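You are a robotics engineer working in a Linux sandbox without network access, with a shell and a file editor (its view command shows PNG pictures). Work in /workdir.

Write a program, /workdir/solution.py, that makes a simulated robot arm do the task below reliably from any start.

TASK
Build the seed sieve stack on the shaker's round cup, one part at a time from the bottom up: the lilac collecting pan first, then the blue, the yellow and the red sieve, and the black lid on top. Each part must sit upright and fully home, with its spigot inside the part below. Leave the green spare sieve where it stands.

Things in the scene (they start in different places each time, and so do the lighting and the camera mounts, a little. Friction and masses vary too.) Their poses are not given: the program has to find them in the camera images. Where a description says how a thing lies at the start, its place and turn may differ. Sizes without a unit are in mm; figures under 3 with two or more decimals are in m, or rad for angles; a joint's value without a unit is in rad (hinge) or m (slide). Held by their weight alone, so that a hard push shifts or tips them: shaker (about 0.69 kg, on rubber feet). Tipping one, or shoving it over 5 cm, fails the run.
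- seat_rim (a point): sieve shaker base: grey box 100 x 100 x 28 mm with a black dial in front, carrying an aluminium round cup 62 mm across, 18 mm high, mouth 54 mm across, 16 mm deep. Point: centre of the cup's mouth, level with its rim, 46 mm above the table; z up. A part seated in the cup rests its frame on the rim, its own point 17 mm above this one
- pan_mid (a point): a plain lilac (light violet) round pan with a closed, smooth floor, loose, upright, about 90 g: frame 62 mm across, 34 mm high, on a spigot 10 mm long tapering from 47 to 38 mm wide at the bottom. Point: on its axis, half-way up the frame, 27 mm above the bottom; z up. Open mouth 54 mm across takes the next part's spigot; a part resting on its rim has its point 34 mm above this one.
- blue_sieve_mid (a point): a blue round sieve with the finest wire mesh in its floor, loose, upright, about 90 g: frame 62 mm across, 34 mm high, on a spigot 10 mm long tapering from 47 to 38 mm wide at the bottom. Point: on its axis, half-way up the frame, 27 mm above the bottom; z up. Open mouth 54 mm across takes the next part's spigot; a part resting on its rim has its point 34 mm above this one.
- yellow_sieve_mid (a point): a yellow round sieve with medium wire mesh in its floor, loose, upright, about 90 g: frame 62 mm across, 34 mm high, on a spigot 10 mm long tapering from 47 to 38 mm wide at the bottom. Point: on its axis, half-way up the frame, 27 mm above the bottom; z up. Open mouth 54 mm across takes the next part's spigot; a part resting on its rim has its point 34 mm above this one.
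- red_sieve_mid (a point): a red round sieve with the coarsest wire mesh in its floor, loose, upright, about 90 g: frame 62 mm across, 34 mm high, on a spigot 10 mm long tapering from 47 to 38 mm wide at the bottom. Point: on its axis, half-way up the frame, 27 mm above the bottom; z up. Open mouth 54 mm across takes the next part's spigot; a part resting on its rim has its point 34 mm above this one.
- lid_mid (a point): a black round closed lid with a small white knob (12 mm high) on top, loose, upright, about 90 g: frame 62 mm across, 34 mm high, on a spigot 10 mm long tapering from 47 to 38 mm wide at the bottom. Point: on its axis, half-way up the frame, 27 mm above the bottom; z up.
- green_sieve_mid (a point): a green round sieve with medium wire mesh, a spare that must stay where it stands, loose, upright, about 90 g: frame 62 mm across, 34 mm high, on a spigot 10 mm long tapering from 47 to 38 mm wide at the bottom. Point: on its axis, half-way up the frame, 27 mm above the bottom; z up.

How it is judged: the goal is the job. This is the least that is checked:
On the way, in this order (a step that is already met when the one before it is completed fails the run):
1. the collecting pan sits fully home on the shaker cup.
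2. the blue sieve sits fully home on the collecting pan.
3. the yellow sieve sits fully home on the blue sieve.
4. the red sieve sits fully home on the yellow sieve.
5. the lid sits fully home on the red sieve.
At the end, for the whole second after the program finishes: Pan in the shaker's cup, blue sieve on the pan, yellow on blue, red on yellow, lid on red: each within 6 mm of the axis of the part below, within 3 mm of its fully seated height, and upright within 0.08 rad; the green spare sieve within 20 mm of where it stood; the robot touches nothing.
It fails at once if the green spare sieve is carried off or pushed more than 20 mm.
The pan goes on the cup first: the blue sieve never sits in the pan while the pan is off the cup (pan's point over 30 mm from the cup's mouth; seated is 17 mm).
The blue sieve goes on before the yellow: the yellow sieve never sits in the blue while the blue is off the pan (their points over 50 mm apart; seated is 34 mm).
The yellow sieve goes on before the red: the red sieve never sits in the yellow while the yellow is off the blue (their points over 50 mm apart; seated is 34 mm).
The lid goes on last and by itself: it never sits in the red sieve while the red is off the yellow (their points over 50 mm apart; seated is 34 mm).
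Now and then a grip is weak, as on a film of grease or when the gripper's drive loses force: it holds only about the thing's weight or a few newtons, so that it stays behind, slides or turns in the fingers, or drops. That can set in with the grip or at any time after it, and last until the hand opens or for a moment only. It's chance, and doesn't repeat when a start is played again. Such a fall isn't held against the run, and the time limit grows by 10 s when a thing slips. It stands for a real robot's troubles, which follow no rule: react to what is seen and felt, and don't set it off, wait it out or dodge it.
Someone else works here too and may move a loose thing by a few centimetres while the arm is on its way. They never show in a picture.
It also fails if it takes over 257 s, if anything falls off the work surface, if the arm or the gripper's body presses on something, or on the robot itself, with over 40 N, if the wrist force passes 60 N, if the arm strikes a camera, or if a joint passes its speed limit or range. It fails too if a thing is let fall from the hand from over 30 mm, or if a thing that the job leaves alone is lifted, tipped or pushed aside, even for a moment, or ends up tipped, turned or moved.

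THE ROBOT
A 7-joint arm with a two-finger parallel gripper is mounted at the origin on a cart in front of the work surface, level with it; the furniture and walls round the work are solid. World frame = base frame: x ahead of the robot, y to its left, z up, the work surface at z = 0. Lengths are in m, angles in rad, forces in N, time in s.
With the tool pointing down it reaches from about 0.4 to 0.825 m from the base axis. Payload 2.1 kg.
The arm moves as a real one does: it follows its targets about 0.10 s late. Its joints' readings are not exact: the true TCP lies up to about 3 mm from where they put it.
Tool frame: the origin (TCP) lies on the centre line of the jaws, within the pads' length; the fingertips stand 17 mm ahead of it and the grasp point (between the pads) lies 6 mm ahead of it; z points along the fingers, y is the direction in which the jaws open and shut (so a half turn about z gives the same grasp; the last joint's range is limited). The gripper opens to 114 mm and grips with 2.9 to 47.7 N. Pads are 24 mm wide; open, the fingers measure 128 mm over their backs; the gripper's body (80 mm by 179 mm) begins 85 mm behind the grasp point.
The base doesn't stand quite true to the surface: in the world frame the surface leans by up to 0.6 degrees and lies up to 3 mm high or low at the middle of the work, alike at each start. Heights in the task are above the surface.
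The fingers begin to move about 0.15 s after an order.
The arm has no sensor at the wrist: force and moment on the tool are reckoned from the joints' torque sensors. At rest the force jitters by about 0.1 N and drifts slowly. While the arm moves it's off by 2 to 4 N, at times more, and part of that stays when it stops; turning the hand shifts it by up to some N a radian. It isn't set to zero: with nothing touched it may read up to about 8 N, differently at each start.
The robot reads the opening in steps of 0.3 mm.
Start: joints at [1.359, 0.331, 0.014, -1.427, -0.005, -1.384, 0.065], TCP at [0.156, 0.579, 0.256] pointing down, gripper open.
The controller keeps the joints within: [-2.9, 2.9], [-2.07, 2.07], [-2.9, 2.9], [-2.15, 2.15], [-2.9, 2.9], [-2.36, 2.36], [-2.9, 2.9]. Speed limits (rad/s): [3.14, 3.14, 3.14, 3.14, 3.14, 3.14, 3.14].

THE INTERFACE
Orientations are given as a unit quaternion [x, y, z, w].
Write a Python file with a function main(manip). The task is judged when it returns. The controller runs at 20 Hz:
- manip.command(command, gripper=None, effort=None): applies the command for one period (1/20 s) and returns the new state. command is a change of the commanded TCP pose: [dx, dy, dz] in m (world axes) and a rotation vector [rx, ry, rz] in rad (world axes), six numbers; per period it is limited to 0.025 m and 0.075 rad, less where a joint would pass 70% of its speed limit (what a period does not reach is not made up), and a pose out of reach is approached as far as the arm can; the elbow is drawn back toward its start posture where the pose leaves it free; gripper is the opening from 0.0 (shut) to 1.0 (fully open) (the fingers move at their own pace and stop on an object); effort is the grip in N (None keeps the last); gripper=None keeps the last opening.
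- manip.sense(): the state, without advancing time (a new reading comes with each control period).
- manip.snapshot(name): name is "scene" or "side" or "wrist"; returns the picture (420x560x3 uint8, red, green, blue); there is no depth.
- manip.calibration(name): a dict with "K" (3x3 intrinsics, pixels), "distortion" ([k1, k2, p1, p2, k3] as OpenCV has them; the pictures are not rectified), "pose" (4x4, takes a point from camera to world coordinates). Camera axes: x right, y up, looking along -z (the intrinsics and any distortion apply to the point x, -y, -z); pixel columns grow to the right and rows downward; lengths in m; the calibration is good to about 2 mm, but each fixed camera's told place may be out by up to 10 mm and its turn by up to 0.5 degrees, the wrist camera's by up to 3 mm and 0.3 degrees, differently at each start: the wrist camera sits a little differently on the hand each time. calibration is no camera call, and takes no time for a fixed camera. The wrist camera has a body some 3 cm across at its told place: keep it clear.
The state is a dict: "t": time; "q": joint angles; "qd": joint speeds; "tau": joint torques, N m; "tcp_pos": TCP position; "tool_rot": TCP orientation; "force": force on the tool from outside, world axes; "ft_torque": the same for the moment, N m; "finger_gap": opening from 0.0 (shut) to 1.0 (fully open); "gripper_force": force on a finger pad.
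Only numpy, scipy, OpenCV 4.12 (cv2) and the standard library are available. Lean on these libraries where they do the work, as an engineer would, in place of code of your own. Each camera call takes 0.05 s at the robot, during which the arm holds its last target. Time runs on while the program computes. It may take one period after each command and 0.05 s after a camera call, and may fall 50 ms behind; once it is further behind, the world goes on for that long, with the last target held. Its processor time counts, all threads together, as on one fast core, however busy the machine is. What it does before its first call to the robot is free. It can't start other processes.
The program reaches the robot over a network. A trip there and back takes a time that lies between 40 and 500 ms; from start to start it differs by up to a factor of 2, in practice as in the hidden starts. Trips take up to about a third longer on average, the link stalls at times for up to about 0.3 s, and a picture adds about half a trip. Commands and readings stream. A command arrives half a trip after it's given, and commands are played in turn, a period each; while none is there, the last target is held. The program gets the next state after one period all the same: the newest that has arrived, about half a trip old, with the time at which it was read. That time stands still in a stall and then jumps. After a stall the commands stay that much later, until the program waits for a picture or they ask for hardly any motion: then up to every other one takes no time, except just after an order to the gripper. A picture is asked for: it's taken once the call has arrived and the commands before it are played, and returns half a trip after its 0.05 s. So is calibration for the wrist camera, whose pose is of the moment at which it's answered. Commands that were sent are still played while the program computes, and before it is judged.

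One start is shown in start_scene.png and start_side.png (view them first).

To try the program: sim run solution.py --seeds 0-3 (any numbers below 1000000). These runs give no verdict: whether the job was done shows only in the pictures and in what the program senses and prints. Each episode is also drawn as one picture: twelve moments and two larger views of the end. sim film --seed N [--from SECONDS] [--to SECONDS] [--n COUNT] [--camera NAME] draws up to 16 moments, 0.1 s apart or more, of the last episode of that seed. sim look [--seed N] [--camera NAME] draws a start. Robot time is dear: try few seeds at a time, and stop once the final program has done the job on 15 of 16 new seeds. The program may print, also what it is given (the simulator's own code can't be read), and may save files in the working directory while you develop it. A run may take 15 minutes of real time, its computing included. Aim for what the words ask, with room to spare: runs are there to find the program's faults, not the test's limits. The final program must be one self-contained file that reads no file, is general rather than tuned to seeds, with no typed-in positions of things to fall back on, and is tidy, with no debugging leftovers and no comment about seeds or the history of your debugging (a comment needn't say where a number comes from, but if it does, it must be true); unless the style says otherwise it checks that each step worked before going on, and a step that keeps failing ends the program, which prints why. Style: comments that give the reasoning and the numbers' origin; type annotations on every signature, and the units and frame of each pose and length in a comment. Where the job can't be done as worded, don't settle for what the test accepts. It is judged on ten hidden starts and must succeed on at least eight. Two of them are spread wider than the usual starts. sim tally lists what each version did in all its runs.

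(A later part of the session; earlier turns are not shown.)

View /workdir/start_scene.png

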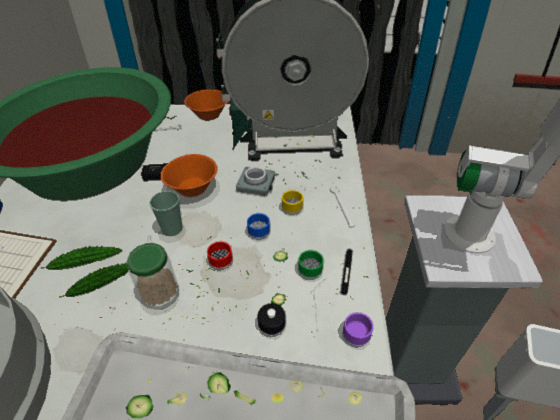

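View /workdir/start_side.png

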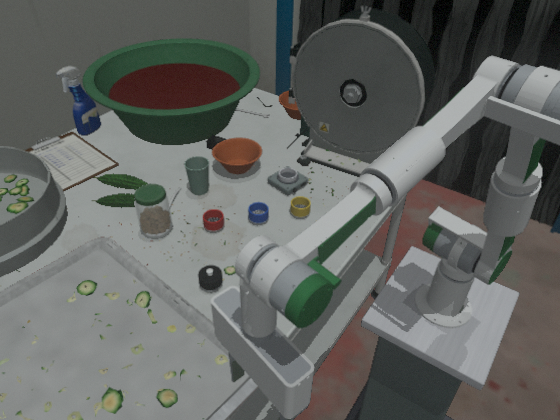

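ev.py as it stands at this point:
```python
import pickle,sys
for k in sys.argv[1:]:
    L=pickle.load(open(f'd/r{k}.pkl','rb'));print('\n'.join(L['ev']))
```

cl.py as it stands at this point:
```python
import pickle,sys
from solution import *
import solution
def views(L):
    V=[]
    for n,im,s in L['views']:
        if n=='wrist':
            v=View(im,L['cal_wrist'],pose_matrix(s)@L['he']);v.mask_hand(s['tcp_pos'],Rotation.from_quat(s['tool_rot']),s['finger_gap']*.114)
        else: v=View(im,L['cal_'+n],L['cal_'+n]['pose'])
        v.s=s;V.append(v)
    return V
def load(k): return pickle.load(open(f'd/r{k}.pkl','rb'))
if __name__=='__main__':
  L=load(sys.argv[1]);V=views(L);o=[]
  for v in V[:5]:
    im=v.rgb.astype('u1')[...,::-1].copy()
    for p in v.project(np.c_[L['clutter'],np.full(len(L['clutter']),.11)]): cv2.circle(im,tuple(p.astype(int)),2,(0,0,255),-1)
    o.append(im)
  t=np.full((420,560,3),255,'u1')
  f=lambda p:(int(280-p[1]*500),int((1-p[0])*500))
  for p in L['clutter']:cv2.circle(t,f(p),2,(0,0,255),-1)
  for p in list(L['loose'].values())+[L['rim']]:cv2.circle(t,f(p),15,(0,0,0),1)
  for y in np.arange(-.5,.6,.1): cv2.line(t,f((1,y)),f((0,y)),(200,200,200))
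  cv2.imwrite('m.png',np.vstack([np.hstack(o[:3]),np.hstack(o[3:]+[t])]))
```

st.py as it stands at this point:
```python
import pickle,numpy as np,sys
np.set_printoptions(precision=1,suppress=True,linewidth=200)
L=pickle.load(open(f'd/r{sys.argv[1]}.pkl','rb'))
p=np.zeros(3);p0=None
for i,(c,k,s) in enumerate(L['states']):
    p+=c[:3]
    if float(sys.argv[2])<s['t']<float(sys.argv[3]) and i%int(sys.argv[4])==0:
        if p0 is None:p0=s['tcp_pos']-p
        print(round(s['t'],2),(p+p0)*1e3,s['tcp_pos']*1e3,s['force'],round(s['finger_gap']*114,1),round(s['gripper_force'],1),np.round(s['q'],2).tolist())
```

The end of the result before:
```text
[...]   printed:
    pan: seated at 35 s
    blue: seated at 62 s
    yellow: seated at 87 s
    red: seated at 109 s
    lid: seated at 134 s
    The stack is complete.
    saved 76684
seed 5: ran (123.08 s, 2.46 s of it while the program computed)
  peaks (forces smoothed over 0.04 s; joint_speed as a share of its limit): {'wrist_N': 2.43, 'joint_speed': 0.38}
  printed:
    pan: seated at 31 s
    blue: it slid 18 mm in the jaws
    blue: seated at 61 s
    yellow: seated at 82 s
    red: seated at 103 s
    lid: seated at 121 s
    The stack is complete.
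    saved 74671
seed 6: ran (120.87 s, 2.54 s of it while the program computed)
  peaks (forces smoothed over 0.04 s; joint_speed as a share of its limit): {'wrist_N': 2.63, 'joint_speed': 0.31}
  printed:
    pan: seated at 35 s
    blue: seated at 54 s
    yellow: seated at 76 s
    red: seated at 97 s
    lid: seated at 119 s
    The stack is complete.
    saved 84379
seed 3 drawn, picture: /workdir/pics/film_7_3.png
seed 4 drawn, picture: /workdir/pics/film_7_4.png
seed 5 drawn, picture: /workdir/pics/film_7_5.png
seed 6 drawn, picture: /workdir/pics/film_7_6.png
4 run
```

```bash
cd /workdir; python3 ev.py 70711 | cut -c1-150; python3 ev.py 76684 74671 84379 | grep -E "is_seated|rim|in_hand (lid|blue)"; python3 cl.py 70711
```

View /workdir/pics/film_7_3.png

View /workdir/m.png

```text
10.6 v4 survey {'pan': array([466.5, 307.2,  27. ]), 'blue': array([680.5, 207. ,  27. ]), 'yellow': array([505.6, -52.5,  27. ]), 'red': array([566.2
16.4 v5 measure pan [451.7 327.3  27.2] m1.00 v0.84 d25.0 yaw 0.18 ax [0. 0. 1.]
18.1 v6 measure pan [453.  325.8  27.7] m1.00 v1.00 d2.0 yaw 0.33 ax [0. 0. 1.]
20.0 v7 measure pan [452.5 326.4  27.7] m1.00 v1.00 d0.7 yaw 0.33 ax [0. 0. 1.]
23.3 v8 in_hand pan [-0.  -0.3  6.2]
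29.5 v9 in_hand pan [ 0.1 -0.4  6.5]
29.5 v9 find_rim [ 399.2 -271.3   44.5] yaw 1.71
31.7 v10 in_hand pan [ 0.1 -0.4  6.5]
34.2 v11 touch_down exp 68.3 cmd 68.3
37.0 v12 measure pan [ 398.7 -271.    60.6] m1.00 v1.00 d0.6 yaw 1.71 ax [0. 0. 1.]
37.0 v12 is_seated [-0.5  0.3 -0.9]
41.5 v13 measure blue [682.1 202.7  27.3] m1.00 v1.00 d4.5 yaw 2.60 ax [0. 0. 1.]
43.4 v14 measure blue [682.3 202.9  28.1] m1.00 v1.00 d0.2 yaw 2.60 ax [0. 0. 1.]
46.7 v15 in_hand blue [-0.3 -0.4  6.3]
52.0 v16 in_hand blue [-0.5 -0.3  6.6]
52.0 v16 find_rim [ 397.4 -271.9   77.6] yaw 1.70
54.1 v17 in_hand blue [-0.6 -0.3  6.7]
56.7 v18 touch_down exp 101.6 cmd 101.4
59.5 v19 measure blue [ 396.9 -271.7   94.1] m0.99 v1.00 d0.5 yaw 1.70 ax [0. 0. 1.]
59.5 v19 is_seated [-0.4  0.2 -0.5]
63.3 v20 measure yellow [501.7 -54.3  25.7] m1.00 v1.00 d4.2 yaw 1.10 ax [0. 0. 1.]
65.3 v21 measure yellow [502.4 -54.4  26.3] m1.00 v1.00 d0.7 yaw 1.10 ax [0. 0. 1.]
68.6 v22 in_hand yellow [-0.4 -0.5  6.1]
90.0 v29 search yellow Sighting(point=array([ 0.5, -0.1,  0. ]), axis=array([0., 0., 1.]), match=1.0, visible=1.0)
94.8 v30 measure yellow [498.6 -51.1  25.9] m1.00 v1.00 d4.0 yaw -0.01 ax [0. 0. 1.]
96.7 v31 measure yellow [498.7 -51.2  26.4] m1.00 v1.00 d0.2 yaw -0.01 ax [0. 0. 1.]
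99.9 v32 in_hand yellow [ 0.  -0.4  6.1]
104.5 v33 in_hand yellow [-0.1 -0.3  6.3]
104.5 v33 find_rim [ 397.8 -269.9  111.9] yaw -1.30
106.6 v34 in_hand yellow [ 0.2 -0.2  7.1]
110.5 v36 touch_down exp 136.3 cmd 137.6
113.3 v37 measure yellow [ 397.2 -270.   128.8] m1.00 v1.00 d0.6 yaw -1.30 ax [0. 0. 1.]
113.3 v37 is_seated [-0.6 -0.1 -0.1]
117.2 v38 measure red [563.5  40.2  26.3] m1.00 v1.00 d0.8 yaw -0.83 ax [0. 0. 1.]
119.4 v39 measure red [563.5  40.1  26.9] m1.00 v1.00 d0.2 yaw -0.83 ax [0. 0. 1.]
122.7 v40 in_hand red [-0.4 -0.2  6.4]
127.4 v41 in_hand red [-0.2 -0.5  5.8]
127.4 v41 find_rim [ 396.1 -272.5  145.6] yaw -0.10
129.6 v42 in_hand red [-0.2 -0.5  5.9]
133.5 v44 touch_down exp 168.8 cmd 170.1
136.3 v45 measure red [ 395.4 -272.3  162.7] m1.00 v1.00 d0.7 yaw -0.10 ax [0. 0. 1.]
136.3 v45 is_seated [-0.7  0.2  0.1]
141.2 v46 measure lid [566.9 276.   26.1] m1.00 v1.00 d2.9 yaw 0.05 ax [0. 0. 1.]
143.1 v47 measure lid [566.9 276.   26.4] m0.99 v1.00 d0.1 yaw 0.05 ax [0. 0. 1.]
146.4 v48 in_hand lid [-0.6 -0.2  6.5]
152.0 v49 in_hand lid [-0.4 -0.2  6.2]
152.0 v49 find_rim [ 397.3 -273.1  180.3] yaw -1.30
154.4 v50 in_hand lid [-0.6 -0.2  6.5]
156.9 v51 touch_down exp 204.1 cmd 203.6
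159.7 v52 measure lid [ 397.3 -273.8  195. ] m1.00 v1.00 d0.7 yaw -1.30 ax [0. 0. 1.]
159.7 v52 is_seated [-0.  -0.7 -2.3]
26.0 v8 find_rim [692.1 -37.2  44.3] yaw 2.25
33.7 v11 is_seated [-0.4 -0.2 -1.5]
43.3 v14 in_hand blue [-0.1 -0.4  6. ]
49.4 v15 in_hand blue [-0.1 -0.4  6. ]
49.4 v15 find_rim [692.4 -36.4  76.7] yaw 2.25
51.6 v16 in_hand blue [-0.1 -0.5  6.1]
61.3 v21 is_seated [-0.6 -0.1  0.3]
75.4 v25 find_rim [692.7 -35.2 110.7] yaw 2.25
85.9 v30 is_seated [-0.3 -0.2  0.1]
100.2 v34 find_rim [693.2 -33.9 145.1] yaw 2.25
107.9 v37 is_seated [-0.2  0.  -0.5]
118.8 v40 in_hand lid [-0.7 -0.3  6.4]
125.2 v41 in_hand lid [-0.7 -0.2  6.4]
125.2 v41 find_rim [693.9 -32.3 178.2] yaw 2.25
127.6 v42 in_hand lid [-0.7 -0.3  6.5]
133.0 v44 is_seated [-0.6  0.2 -1.7]
23.1 v8 find_rim [506.2 -37.1  43.3] yaw -0.77
29.9 v11 is_seated [ 1.8  1.2 -0.2]
37.9 v14 in_hand blue [ 1.   0.5 23.7]
49.4 v20 in_hand blue [-1.1  0.7  5.8]
52.9 v21 in_hand blue [-1.3  0.7  6. ]
52.9 v21 find_rim [508.1 -36.3  78.8] yaw -1.27
54.8 v22 in_hand blue [-1.2  0.7  5.9]
59.9 v24 is_seated [ 0.4 -0.8 -3.7]
74.0 v28 find_rim [510.6 -38.9 111.7] yaw -0.67
81.0 v31 is_seated [-0.3 -0.8 -1.1]
95.2 v35 find_rim [508.8 -38.4 145.7] yaw 2.22
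102.0 v38 is_seated [-0.2  0.1 -1.6]
110.3 v41 in_hand lid [-0.6  0.3  6.2]
114.0 v42 in_hand lid [-0.3  0.5  5.6]
114.0 v42 find_rim [507.1 -38.8 178.8] yaw 2.22
116.0 v43 in_hand lid [-0.7  0.4  6.1]
120.8 v45 is_seated [-0.5  0.4 -2.3]
26.2 v8 find_rim [609.4 -37.3  47.8] yaw 0.74
33.8 v11 is_seated [-0.1  0.  -1.5]
42.2 v14 in_hand blue [-0.5  0.4  6.4]
45.8 v15 in_hand blue [-0.4  0.5  6.4]
45.8 v15 find_rim [610.6 -36.   82. ] yaw -0.46
48.2 v16 in_hand blue [-0.6  0.5  6.6]
53.6 v18 is_seated [-0.3 -0.5 -1.3]
67.0 v22 find_rim [612.3 -36.6 116.1] yaw -0.66
74.8 v25 is_seated [-0.3 -0.7 -1.5]
88.9 v29 find_rim [613.7 -37.9 150.2] yaw -0.66
96.6 v32 is_seated [ 0.2 -0.5 -1.9]
106.2 v35 in_hand lid [-0.6  0.7  6.5]
110.7 v36 in_hand lid [-0.6  0.6  6.6]
110.7 v36 find_rim [615.8 -39.1 184.2] yaw -0.66
113.0 v37 in_hand lid [-0.6  0.7  6.6]
118.3 v39 is_seated [ 0.1 -0.6 -3.6]
```

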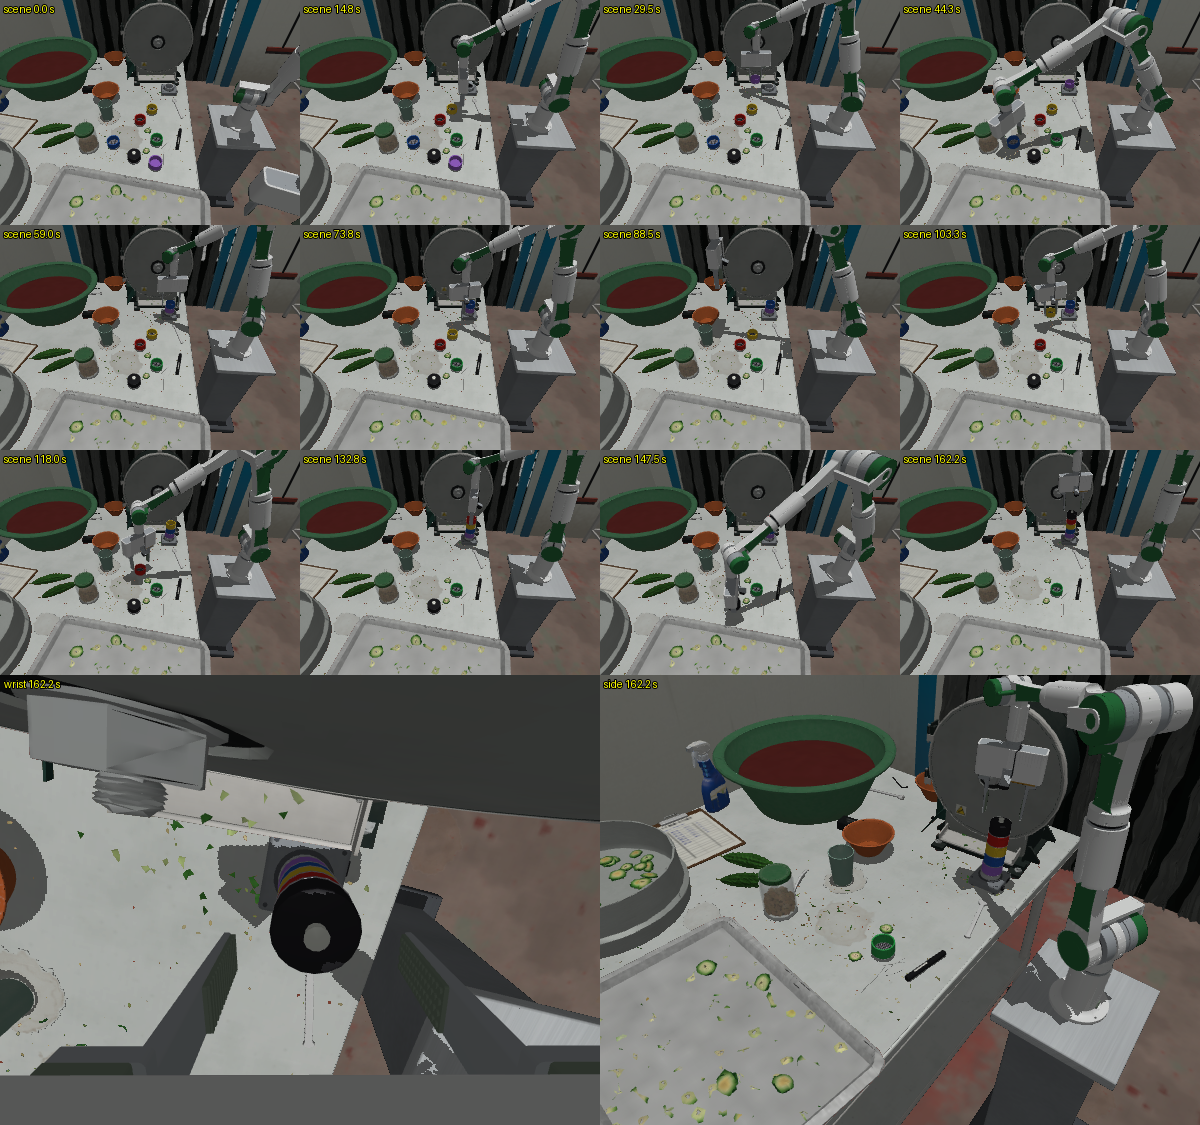

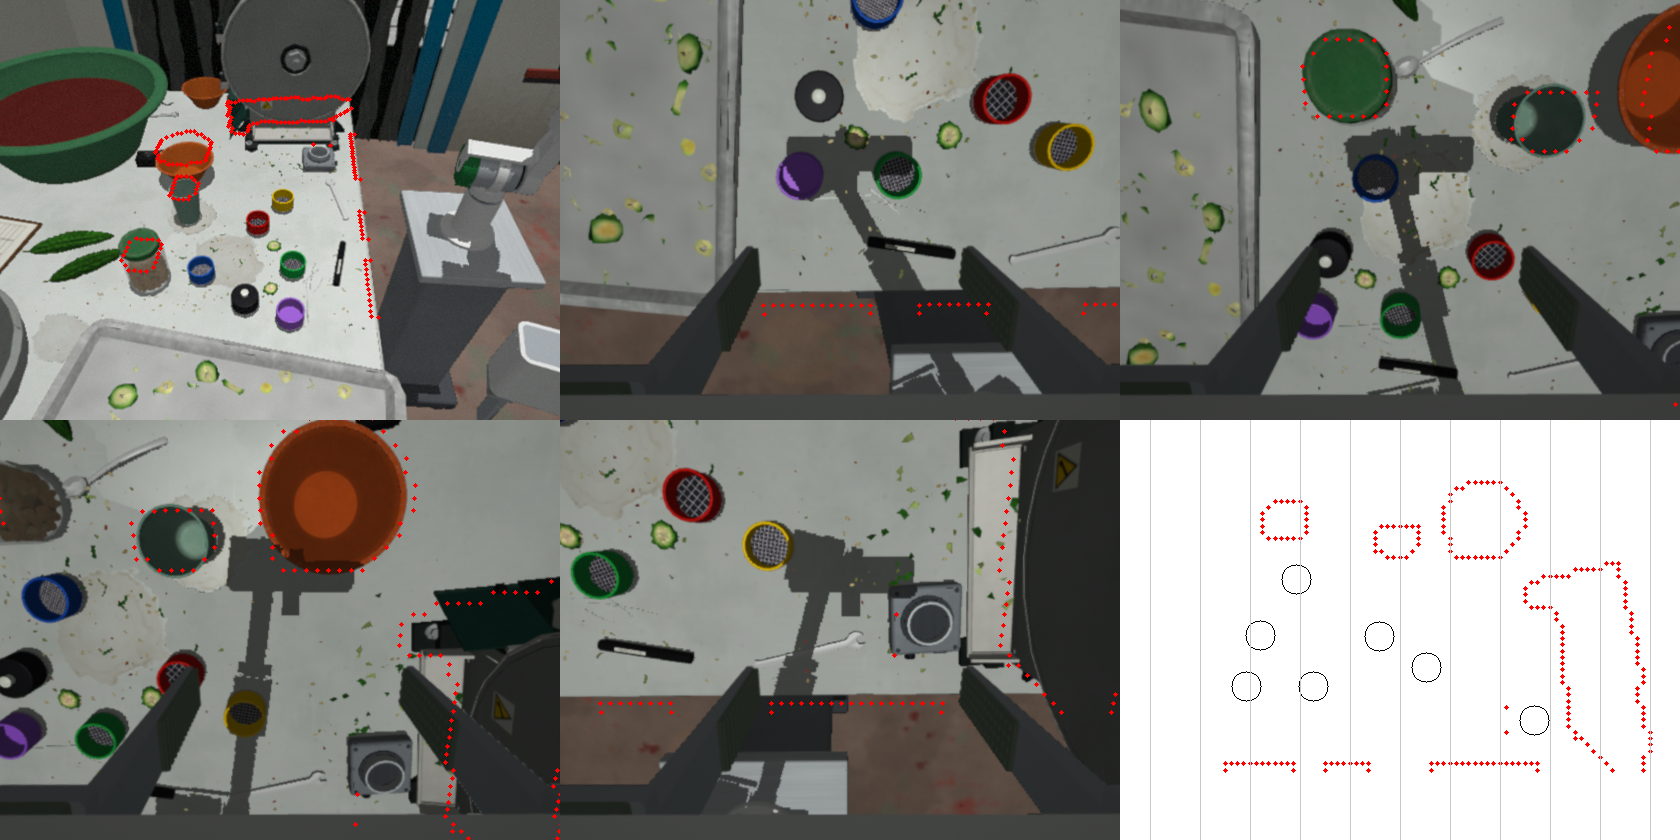

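```bash
cd /workdir; python3 st.py 70711 66.3 73 3 | cut -c1-100; echo; python3 st.py 74671 35 40 3 | cut -c1-100;  python3 ev.py 74671 | sed -n 8,22p| cut -c1-150; sim film --seed 3 --from 68.5 --to 71 --n 16 --camera wrist
```

```text
66.46 [501.5 -54.4  57.6] [501.5 -54.4  57.6] [1.8 0.3 0. ] 95.9 0.0 [0.01, 0.33, -0.05, -1.91, 0.02
66.62 [501.7 -54.4  49.8] [501.5 -54.4  57.6] [ 1.8  0.1 -0. ] 95.9 0.0 [0.01, 0.33, -0.05, -1.91, 0
66.77 [501.8 -54.4  46.3] [502.1 -54.4  56.8] [ 1.1 -0.6  0.7] 95.9 0.0 [0.01, 0.34, -0.05, -1.91, 0
66.92 [501.8 -54.4  46.3] [502.  -54.4  50.7] [1.6 0.4 0.1] 95.9 0.0 [0.01, 0.34, -0.05, -1.92, 0.02
67.07 [501.8 -54.4  46.3] [502.1 -54.4  43.3] [ 1.6 -1.2  1.1] 95.9 0.0 [0.01, 0.36, -0.05, -1.92, 0
67.22 [501.8 -54.4  46.3] [502.1 -54.4  35.7] [1.4 0.5 1.3] 95.9 0.0 [0.01, 0.37, -0.05, -1.93, 0.03
67.37 [501.8 -54.4  46.3] [502.2 -54.3  32.4] [ 1.3 -0.8  2.1] 95.9 0.0 [0.01, 0.37, -0.05, -1.93, 0
67.51 [501.8 -54.4  46.3] [502.4 -54.3  32.3] [ 0.8 -1.1  1.3] 89.6 0.0 [0.01, 0.37, -0.05, -1.93, 0
67.66 [501.8 -54.4  46.3] [502.4 -54.2  32.3] [ 0.6 -1.3  1.7] 70.4 0.0 [0.01, 0.37, -0.05, -1.93, 0
67.81 [501.8 -54.4  47. ] [502.4 -54.2  32.3] [ 0.2 -0.7  1. ] 60.6 18.0 [0.01, 0.37, -0.05, -1.93, 
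67.97 [501.8 -54.4  53.9] [502.3 -54.6  32.3] [ 0.5 -0.3  1.3] 60.6 18.0 [0.01, 0.37, -0.05, -1.93, 
68.09 [501.8 -54.4  62.1] [502.3 -54.7  32.3] [0.6 0.7 1.8] 60.6 18.0 [0.01, 0.37, -0.05, -1.93, 0.0
68.27 [501.8 -54.4  64.3] [502.3 -54.8  32.3] [1.  0.4 2.7] 60.6 18.0 [0.01, 0.37, -0.06, -1.93, 0.0
68.41 [501.8 -54.4  64.3] [501.8 -54.8  32.3] [ 1.8 -0.1  2.9] 60.6 18.0 [0.01, 0.37, -0.06, -1.93, 
68.56 [501.8 -54.4  64.3] [497.5 -54.3  36.2] [ 0.1  0.5 -3. ] 60.6 18.0 [0.01, 0.37, -0.06, -1.93, 
69.57 [501.8 -54.4  73.4] [502.4 -54.4  50.5] [ 2.3 -1.4 -1.2] 60.6 7.4 [0.01, 0.35, -0.06, -1.92, 0
69.72 [501.8 -54.4  92.5] [502.4 -54.4  50.5] [ 2.4 -1.3 -1.1] 60.6 7.4 [0.01, 0.35, -0.06, -1.92, 0
69.88 [501.8 -54.4 109.6] [502.4 -54.4  50.5] [ 2.4 -1.1 -1. ] 60.6 7.4 [0.01, 0.35, -0.06, -1.92, 0
70.03 [502.  -54.6 114. ] [502.4 -54.4  50.7] [ 2.7 -1.5 -2.4] 60.6 7.4 [0.01, 0.35, -0.06, -1.92, 0
70.17 [504.  -57.2 114. ] [501.9 -54.4  59.2] [ 2.9 -0.7 -2.4] 60.6 7.4 [0.02, 0.33, -0.06, -1.91, 0
70.33 [508.1 -62.4 114. ] [502.7 -54.5  79.4] [ 2.2  0.6 -1.1] 24.1 0.0 [0.02, 0.31, -0.06, -1.89, 0
70.46 [513.7 -70.  114. ] [503.  -54.5  94.7] [ 2.4 -0.4 -0.6] 2.0 0.0 [0.02, 0.29, -0.06, -1.88, 0.
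70.62 [520.2 -79.4 114. ] [502.8 -54.5 100.2] [ 0.7  1.5 -2.2] 0.6 0.0 [0.02, 0.28, -0.06, -1.87, 0.
70.78 [527.  -90.1 114. ] [504.6 -56.2 101.5] [-0.2  1.   0.2] 0.6 0.0 [0.02, 0.28, -0.06, -1.87, 0.
70.91 [ 533.3 -101.6  114. ] [508.4 -61.2 101.2] [ 1.   0.2 -0.7] 0.6 0.0 [0.01, 0.29, -0.06, -1.86,
71.07 [ 538.6 -113.4  114. ] [514.1 -69.5 100.4] [ 1.1  0.  -0.3] 0.6 0.0 [-0.01, 0.31, -0.07, -1.84
71.22 [ 542.3 -125.1  114. ] [521.2 -79.7 100.1] [ 1.  -0.3 -0.7] 0.6 0.0 [-0.02, 0.32, -0.07, -1.82
71.37 [ 544.  -136.2  114. ] [527.7 -89.9  99.9] [-0.9  1.5 -0.3] 0.6 0.0 [-0.04, 0.34, -0.07, -1.8,
71.53 [ 543.4 -146.6  114. ] [ 534.2 -102.    99.9] [ 0.9  0.3 -0.7] 0.6 0.0 [-0.06, 0.36, -0.08, -1
71.67 [ 540.3 -155.8  114. ] [ 539.1 -113.1   99.9] [ 0.5 -0.6  1.2] 0.6 0.0 [-0.07, 0.37, -0.09, -1
71.82 [ 534.7 -163.9  114. ] [ 542.8 -124.8   99.9] [ 0.8 -0.1 -1.7] 0.6 0.0 [-0.08, 0.38, -0.1, -1.
71.97 [ 526.8 -170.5  114. ] [ 544.6 -136.6   99.9] [0.4 0.5 0.2] 0.6 0.0 [-0.09, 0.4, -0.12, -1.72,
72.12 [ 516.8 -175.8  114. ] [ 543.9 -146.9   99.9] [ 2.  -1.5  1.6] 0.6 0.0 [-0.09, 0.4, -0.14, -1.
72.28 [ 505.2 -179.8  114. ] [ 540.5 -157.    99.8] [1.  0.4 0.6] 0.6 0.0 [-0.09, 0.41, -0.16, -1.71
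72.4 [ 492.5 -182.6  114. ] [ 536.6 -164.9  100.7] [ 1.9 -0.4  1.2] 0.6 0.0 [-0.09, 0.41, -0.19, -1.
72.57 [ 479.5 -184.3  114. ] [ 529.8 -172.8  100.5] [ 2.7 -2.1  1. ] 0.6 0.0 [-0.08, 0.41, -0.22, -1
72.73 [ 466.9 -185.2  114. ] [ 518.5 -178.7   99.3] [ 0.4 -0.5  1.1] 0.6 0.0 [-0.06, 0.4, -0.26, -1.
72.88 [ 455.5 -185.6  114. ] [ 507.6 -182.5   99.3] [ 3.  -2.4  0.8] 0.6 0.0 [-0.04, 0.39, -0.29, -1

35.68 [590.  285.9  56. ] [590.  285.9  56. ] [ 4.2 -7.8  0.5] 95.9 0.0 [0.5, 0.59, 0.01, -1.51, -0.
35.82 [590.  286.2  48.2] [590.  285.9  56. ] [ 4.1 -7.7  0.7] 95.9 0.0 [0.5, 0.59, 0.01, -1.51, -0.
35.98 [590.  286.5  39.9] [590.1 285.9  56. ] [ 4.1 -7.5  0.9] 95.9 0.0 [0.5, 0.59, 0.01, -1.51, -0.
36.12 [590.  286.6  34.6] [590.3 286.2  53.6] [ 5.  -6.6  0.7] 95.9 0.0 [0.5, 0.59, 0.01, -1.51, -0.
36.27 [590.  286.7  34.2] [590.2 286.3  46.5] [ 4.1 -6.   0.3] 95.9 0.0 [0.5, 0.6, 0.01, -1.52, -0.0
36.43 [590.  286.7  34.2] [589.9 286.6  37.4] [ 4.9 -8.5  0.8] 95.9 0.0 [0.5, 0.61, 0.01, -1.52, -0.
36.58 [590.  286.7  34.2] [589.8 286.7  31.9] [  4.6 -10.2  -1. ] 95.9 0.0 [0.5, 0.62, 0.01, -1.53, 
36.72 [590.  286.7  34.2] [590.  286.8  30.9] [ 4.6 -9.1  0. ] 95.9 0.0 [0.5, 0.62, 0.01, -1.53, -0.
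36.87 [590.  286.7  34.2] [590.  286.8  30.9] [ 4.2 -9.1 -0.1] 80.1 0.0 [0.5, 0.62, 0.01, -1.53, -0.
37.02 [590.  286.7  34.2] [590.1 286.8  30.9] [ 4.2 -9.2 -0.8] 62.9 18.0 [0.5, 0.62, 0.02, -1.53, -0
37.17 [590.  286.7  38.1] [590.1 286.9  30.8] [ 4.5 -9.3 -0.5] 62.0 9.9 [0.5, 0.62, 0.02, -1.53, -0.
37.33 [590.  286.7  45.8] [589.9 286.7  30.6] [ 2.4 -8.5  0.8] 62.0 2.5 [0.5, 0.62, 0.02, -1.53, -0.
37.48 [590.  286.7  51.7] [589.9 286.7  30.6] [ 2.4 -8.8  1. ] 62.0 2.5 [0.5, 0.62, 0.02, -1.53, -0.
37.62 [590.  286.7  52.2] [588.5 286.   31. ] [ 3.9 -8.5 -1.1] 62.0 2.5 [0.5, 0.62, 0.02, -1.53, -0.
37.77 [590.  286.7  52.2] [587.4 285.4  38. ] [ 3.3 -8.  -2. ] 60.6 2.5 [0.5, 0.61, 0.02, -1.53, -0.
38.53 [590.  286.7  52.2] [589.8 286.7  48.9] [ 3.4 -8.4 -2.3] 60.6 2.5 [0.5, 0.6, 0.02, -1.52, -0.0
38.68 [590.  286.7  52.2] [589.9 286.7  48.9] [ 3.  -8.9 -2.5] 60.6 2.5 [0.5, 0.6, 0.02, -1.52, -0.0
38.84 [590.  286.7  52.2] [590.  286.8  49. ] [ 3.1 -9.1 -2.7] 60.6 2.5 [0.5, 0.6, 0.02, -1.52, -0.0
39.59 [590.  286.7  52.2] [590.1 286.8  49. ] [ 3.3 -8.9 -2.4] 60.6 2.5 [0.49, 0.6, 0.02, -1.52, -0.
39.74 [590.  286.7  52.2] [590.1 286.8  49. ] [ 3.1 -8.9 -2.5] 60.6 2.5 [0.49, 0.6, 0.02, -1.52, -0.
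27.4 v10 touch_down exp 68.0 cmd 67.9
29.9 v11 measure pan [508.1 -35.9  60.1] m1.00 v1.00 d2.2 yaw -0.77 ax [0. 0. 1.]
29.9 v11 is_seated [ 1.8  1.2 -0.2]
33.1 v12 measure blue [590.2 286.1  23.9] m0.99 v1.00 d4.4 yaw -1.35 ax [0. 0. 1.]
34.9 v13 measure blue [590.1 286.9  24.7] m1.00 v1.00 d0.8 yaw -1.35 ax [0. 0. 1.]
37.9 v14 in_hand blue [ 1.   0.5 23.7]
38.8 v15 touch_down exp 48.4 cmd 48.9
42.7 v17 search blue Sighting(point=array([0.6, 0.3, 0. ]), axis=array([0., 0., 1.]), match=0.95, visible=1.0)
44.9 v18 measure blue [589.9 285.6  24.3] m1.00 v1.00 d1.4 yaw -1.35 ax [0. 0. 1.]
46.4 v19 measure blue [590.1 285.1  24.9] m0.99 v1.00 d0.6 yaw -1.35 ax [0. 0. 1.]
49.4 v20 in_hand blue [-1.1  0.7  5.8]
52.9 v21 in_hand blue [-1.3  0.7  6. ]
52.9 v21 find_rim [508.1 -36.3  78.8] yaw -1.27
54.8 v22 in_hand blue [-1.2  0.7  5.9]
57.4 v23 touch_down exp 102.0 cmd 101.9
picture: /workdir/pics/part_1_3.png
```

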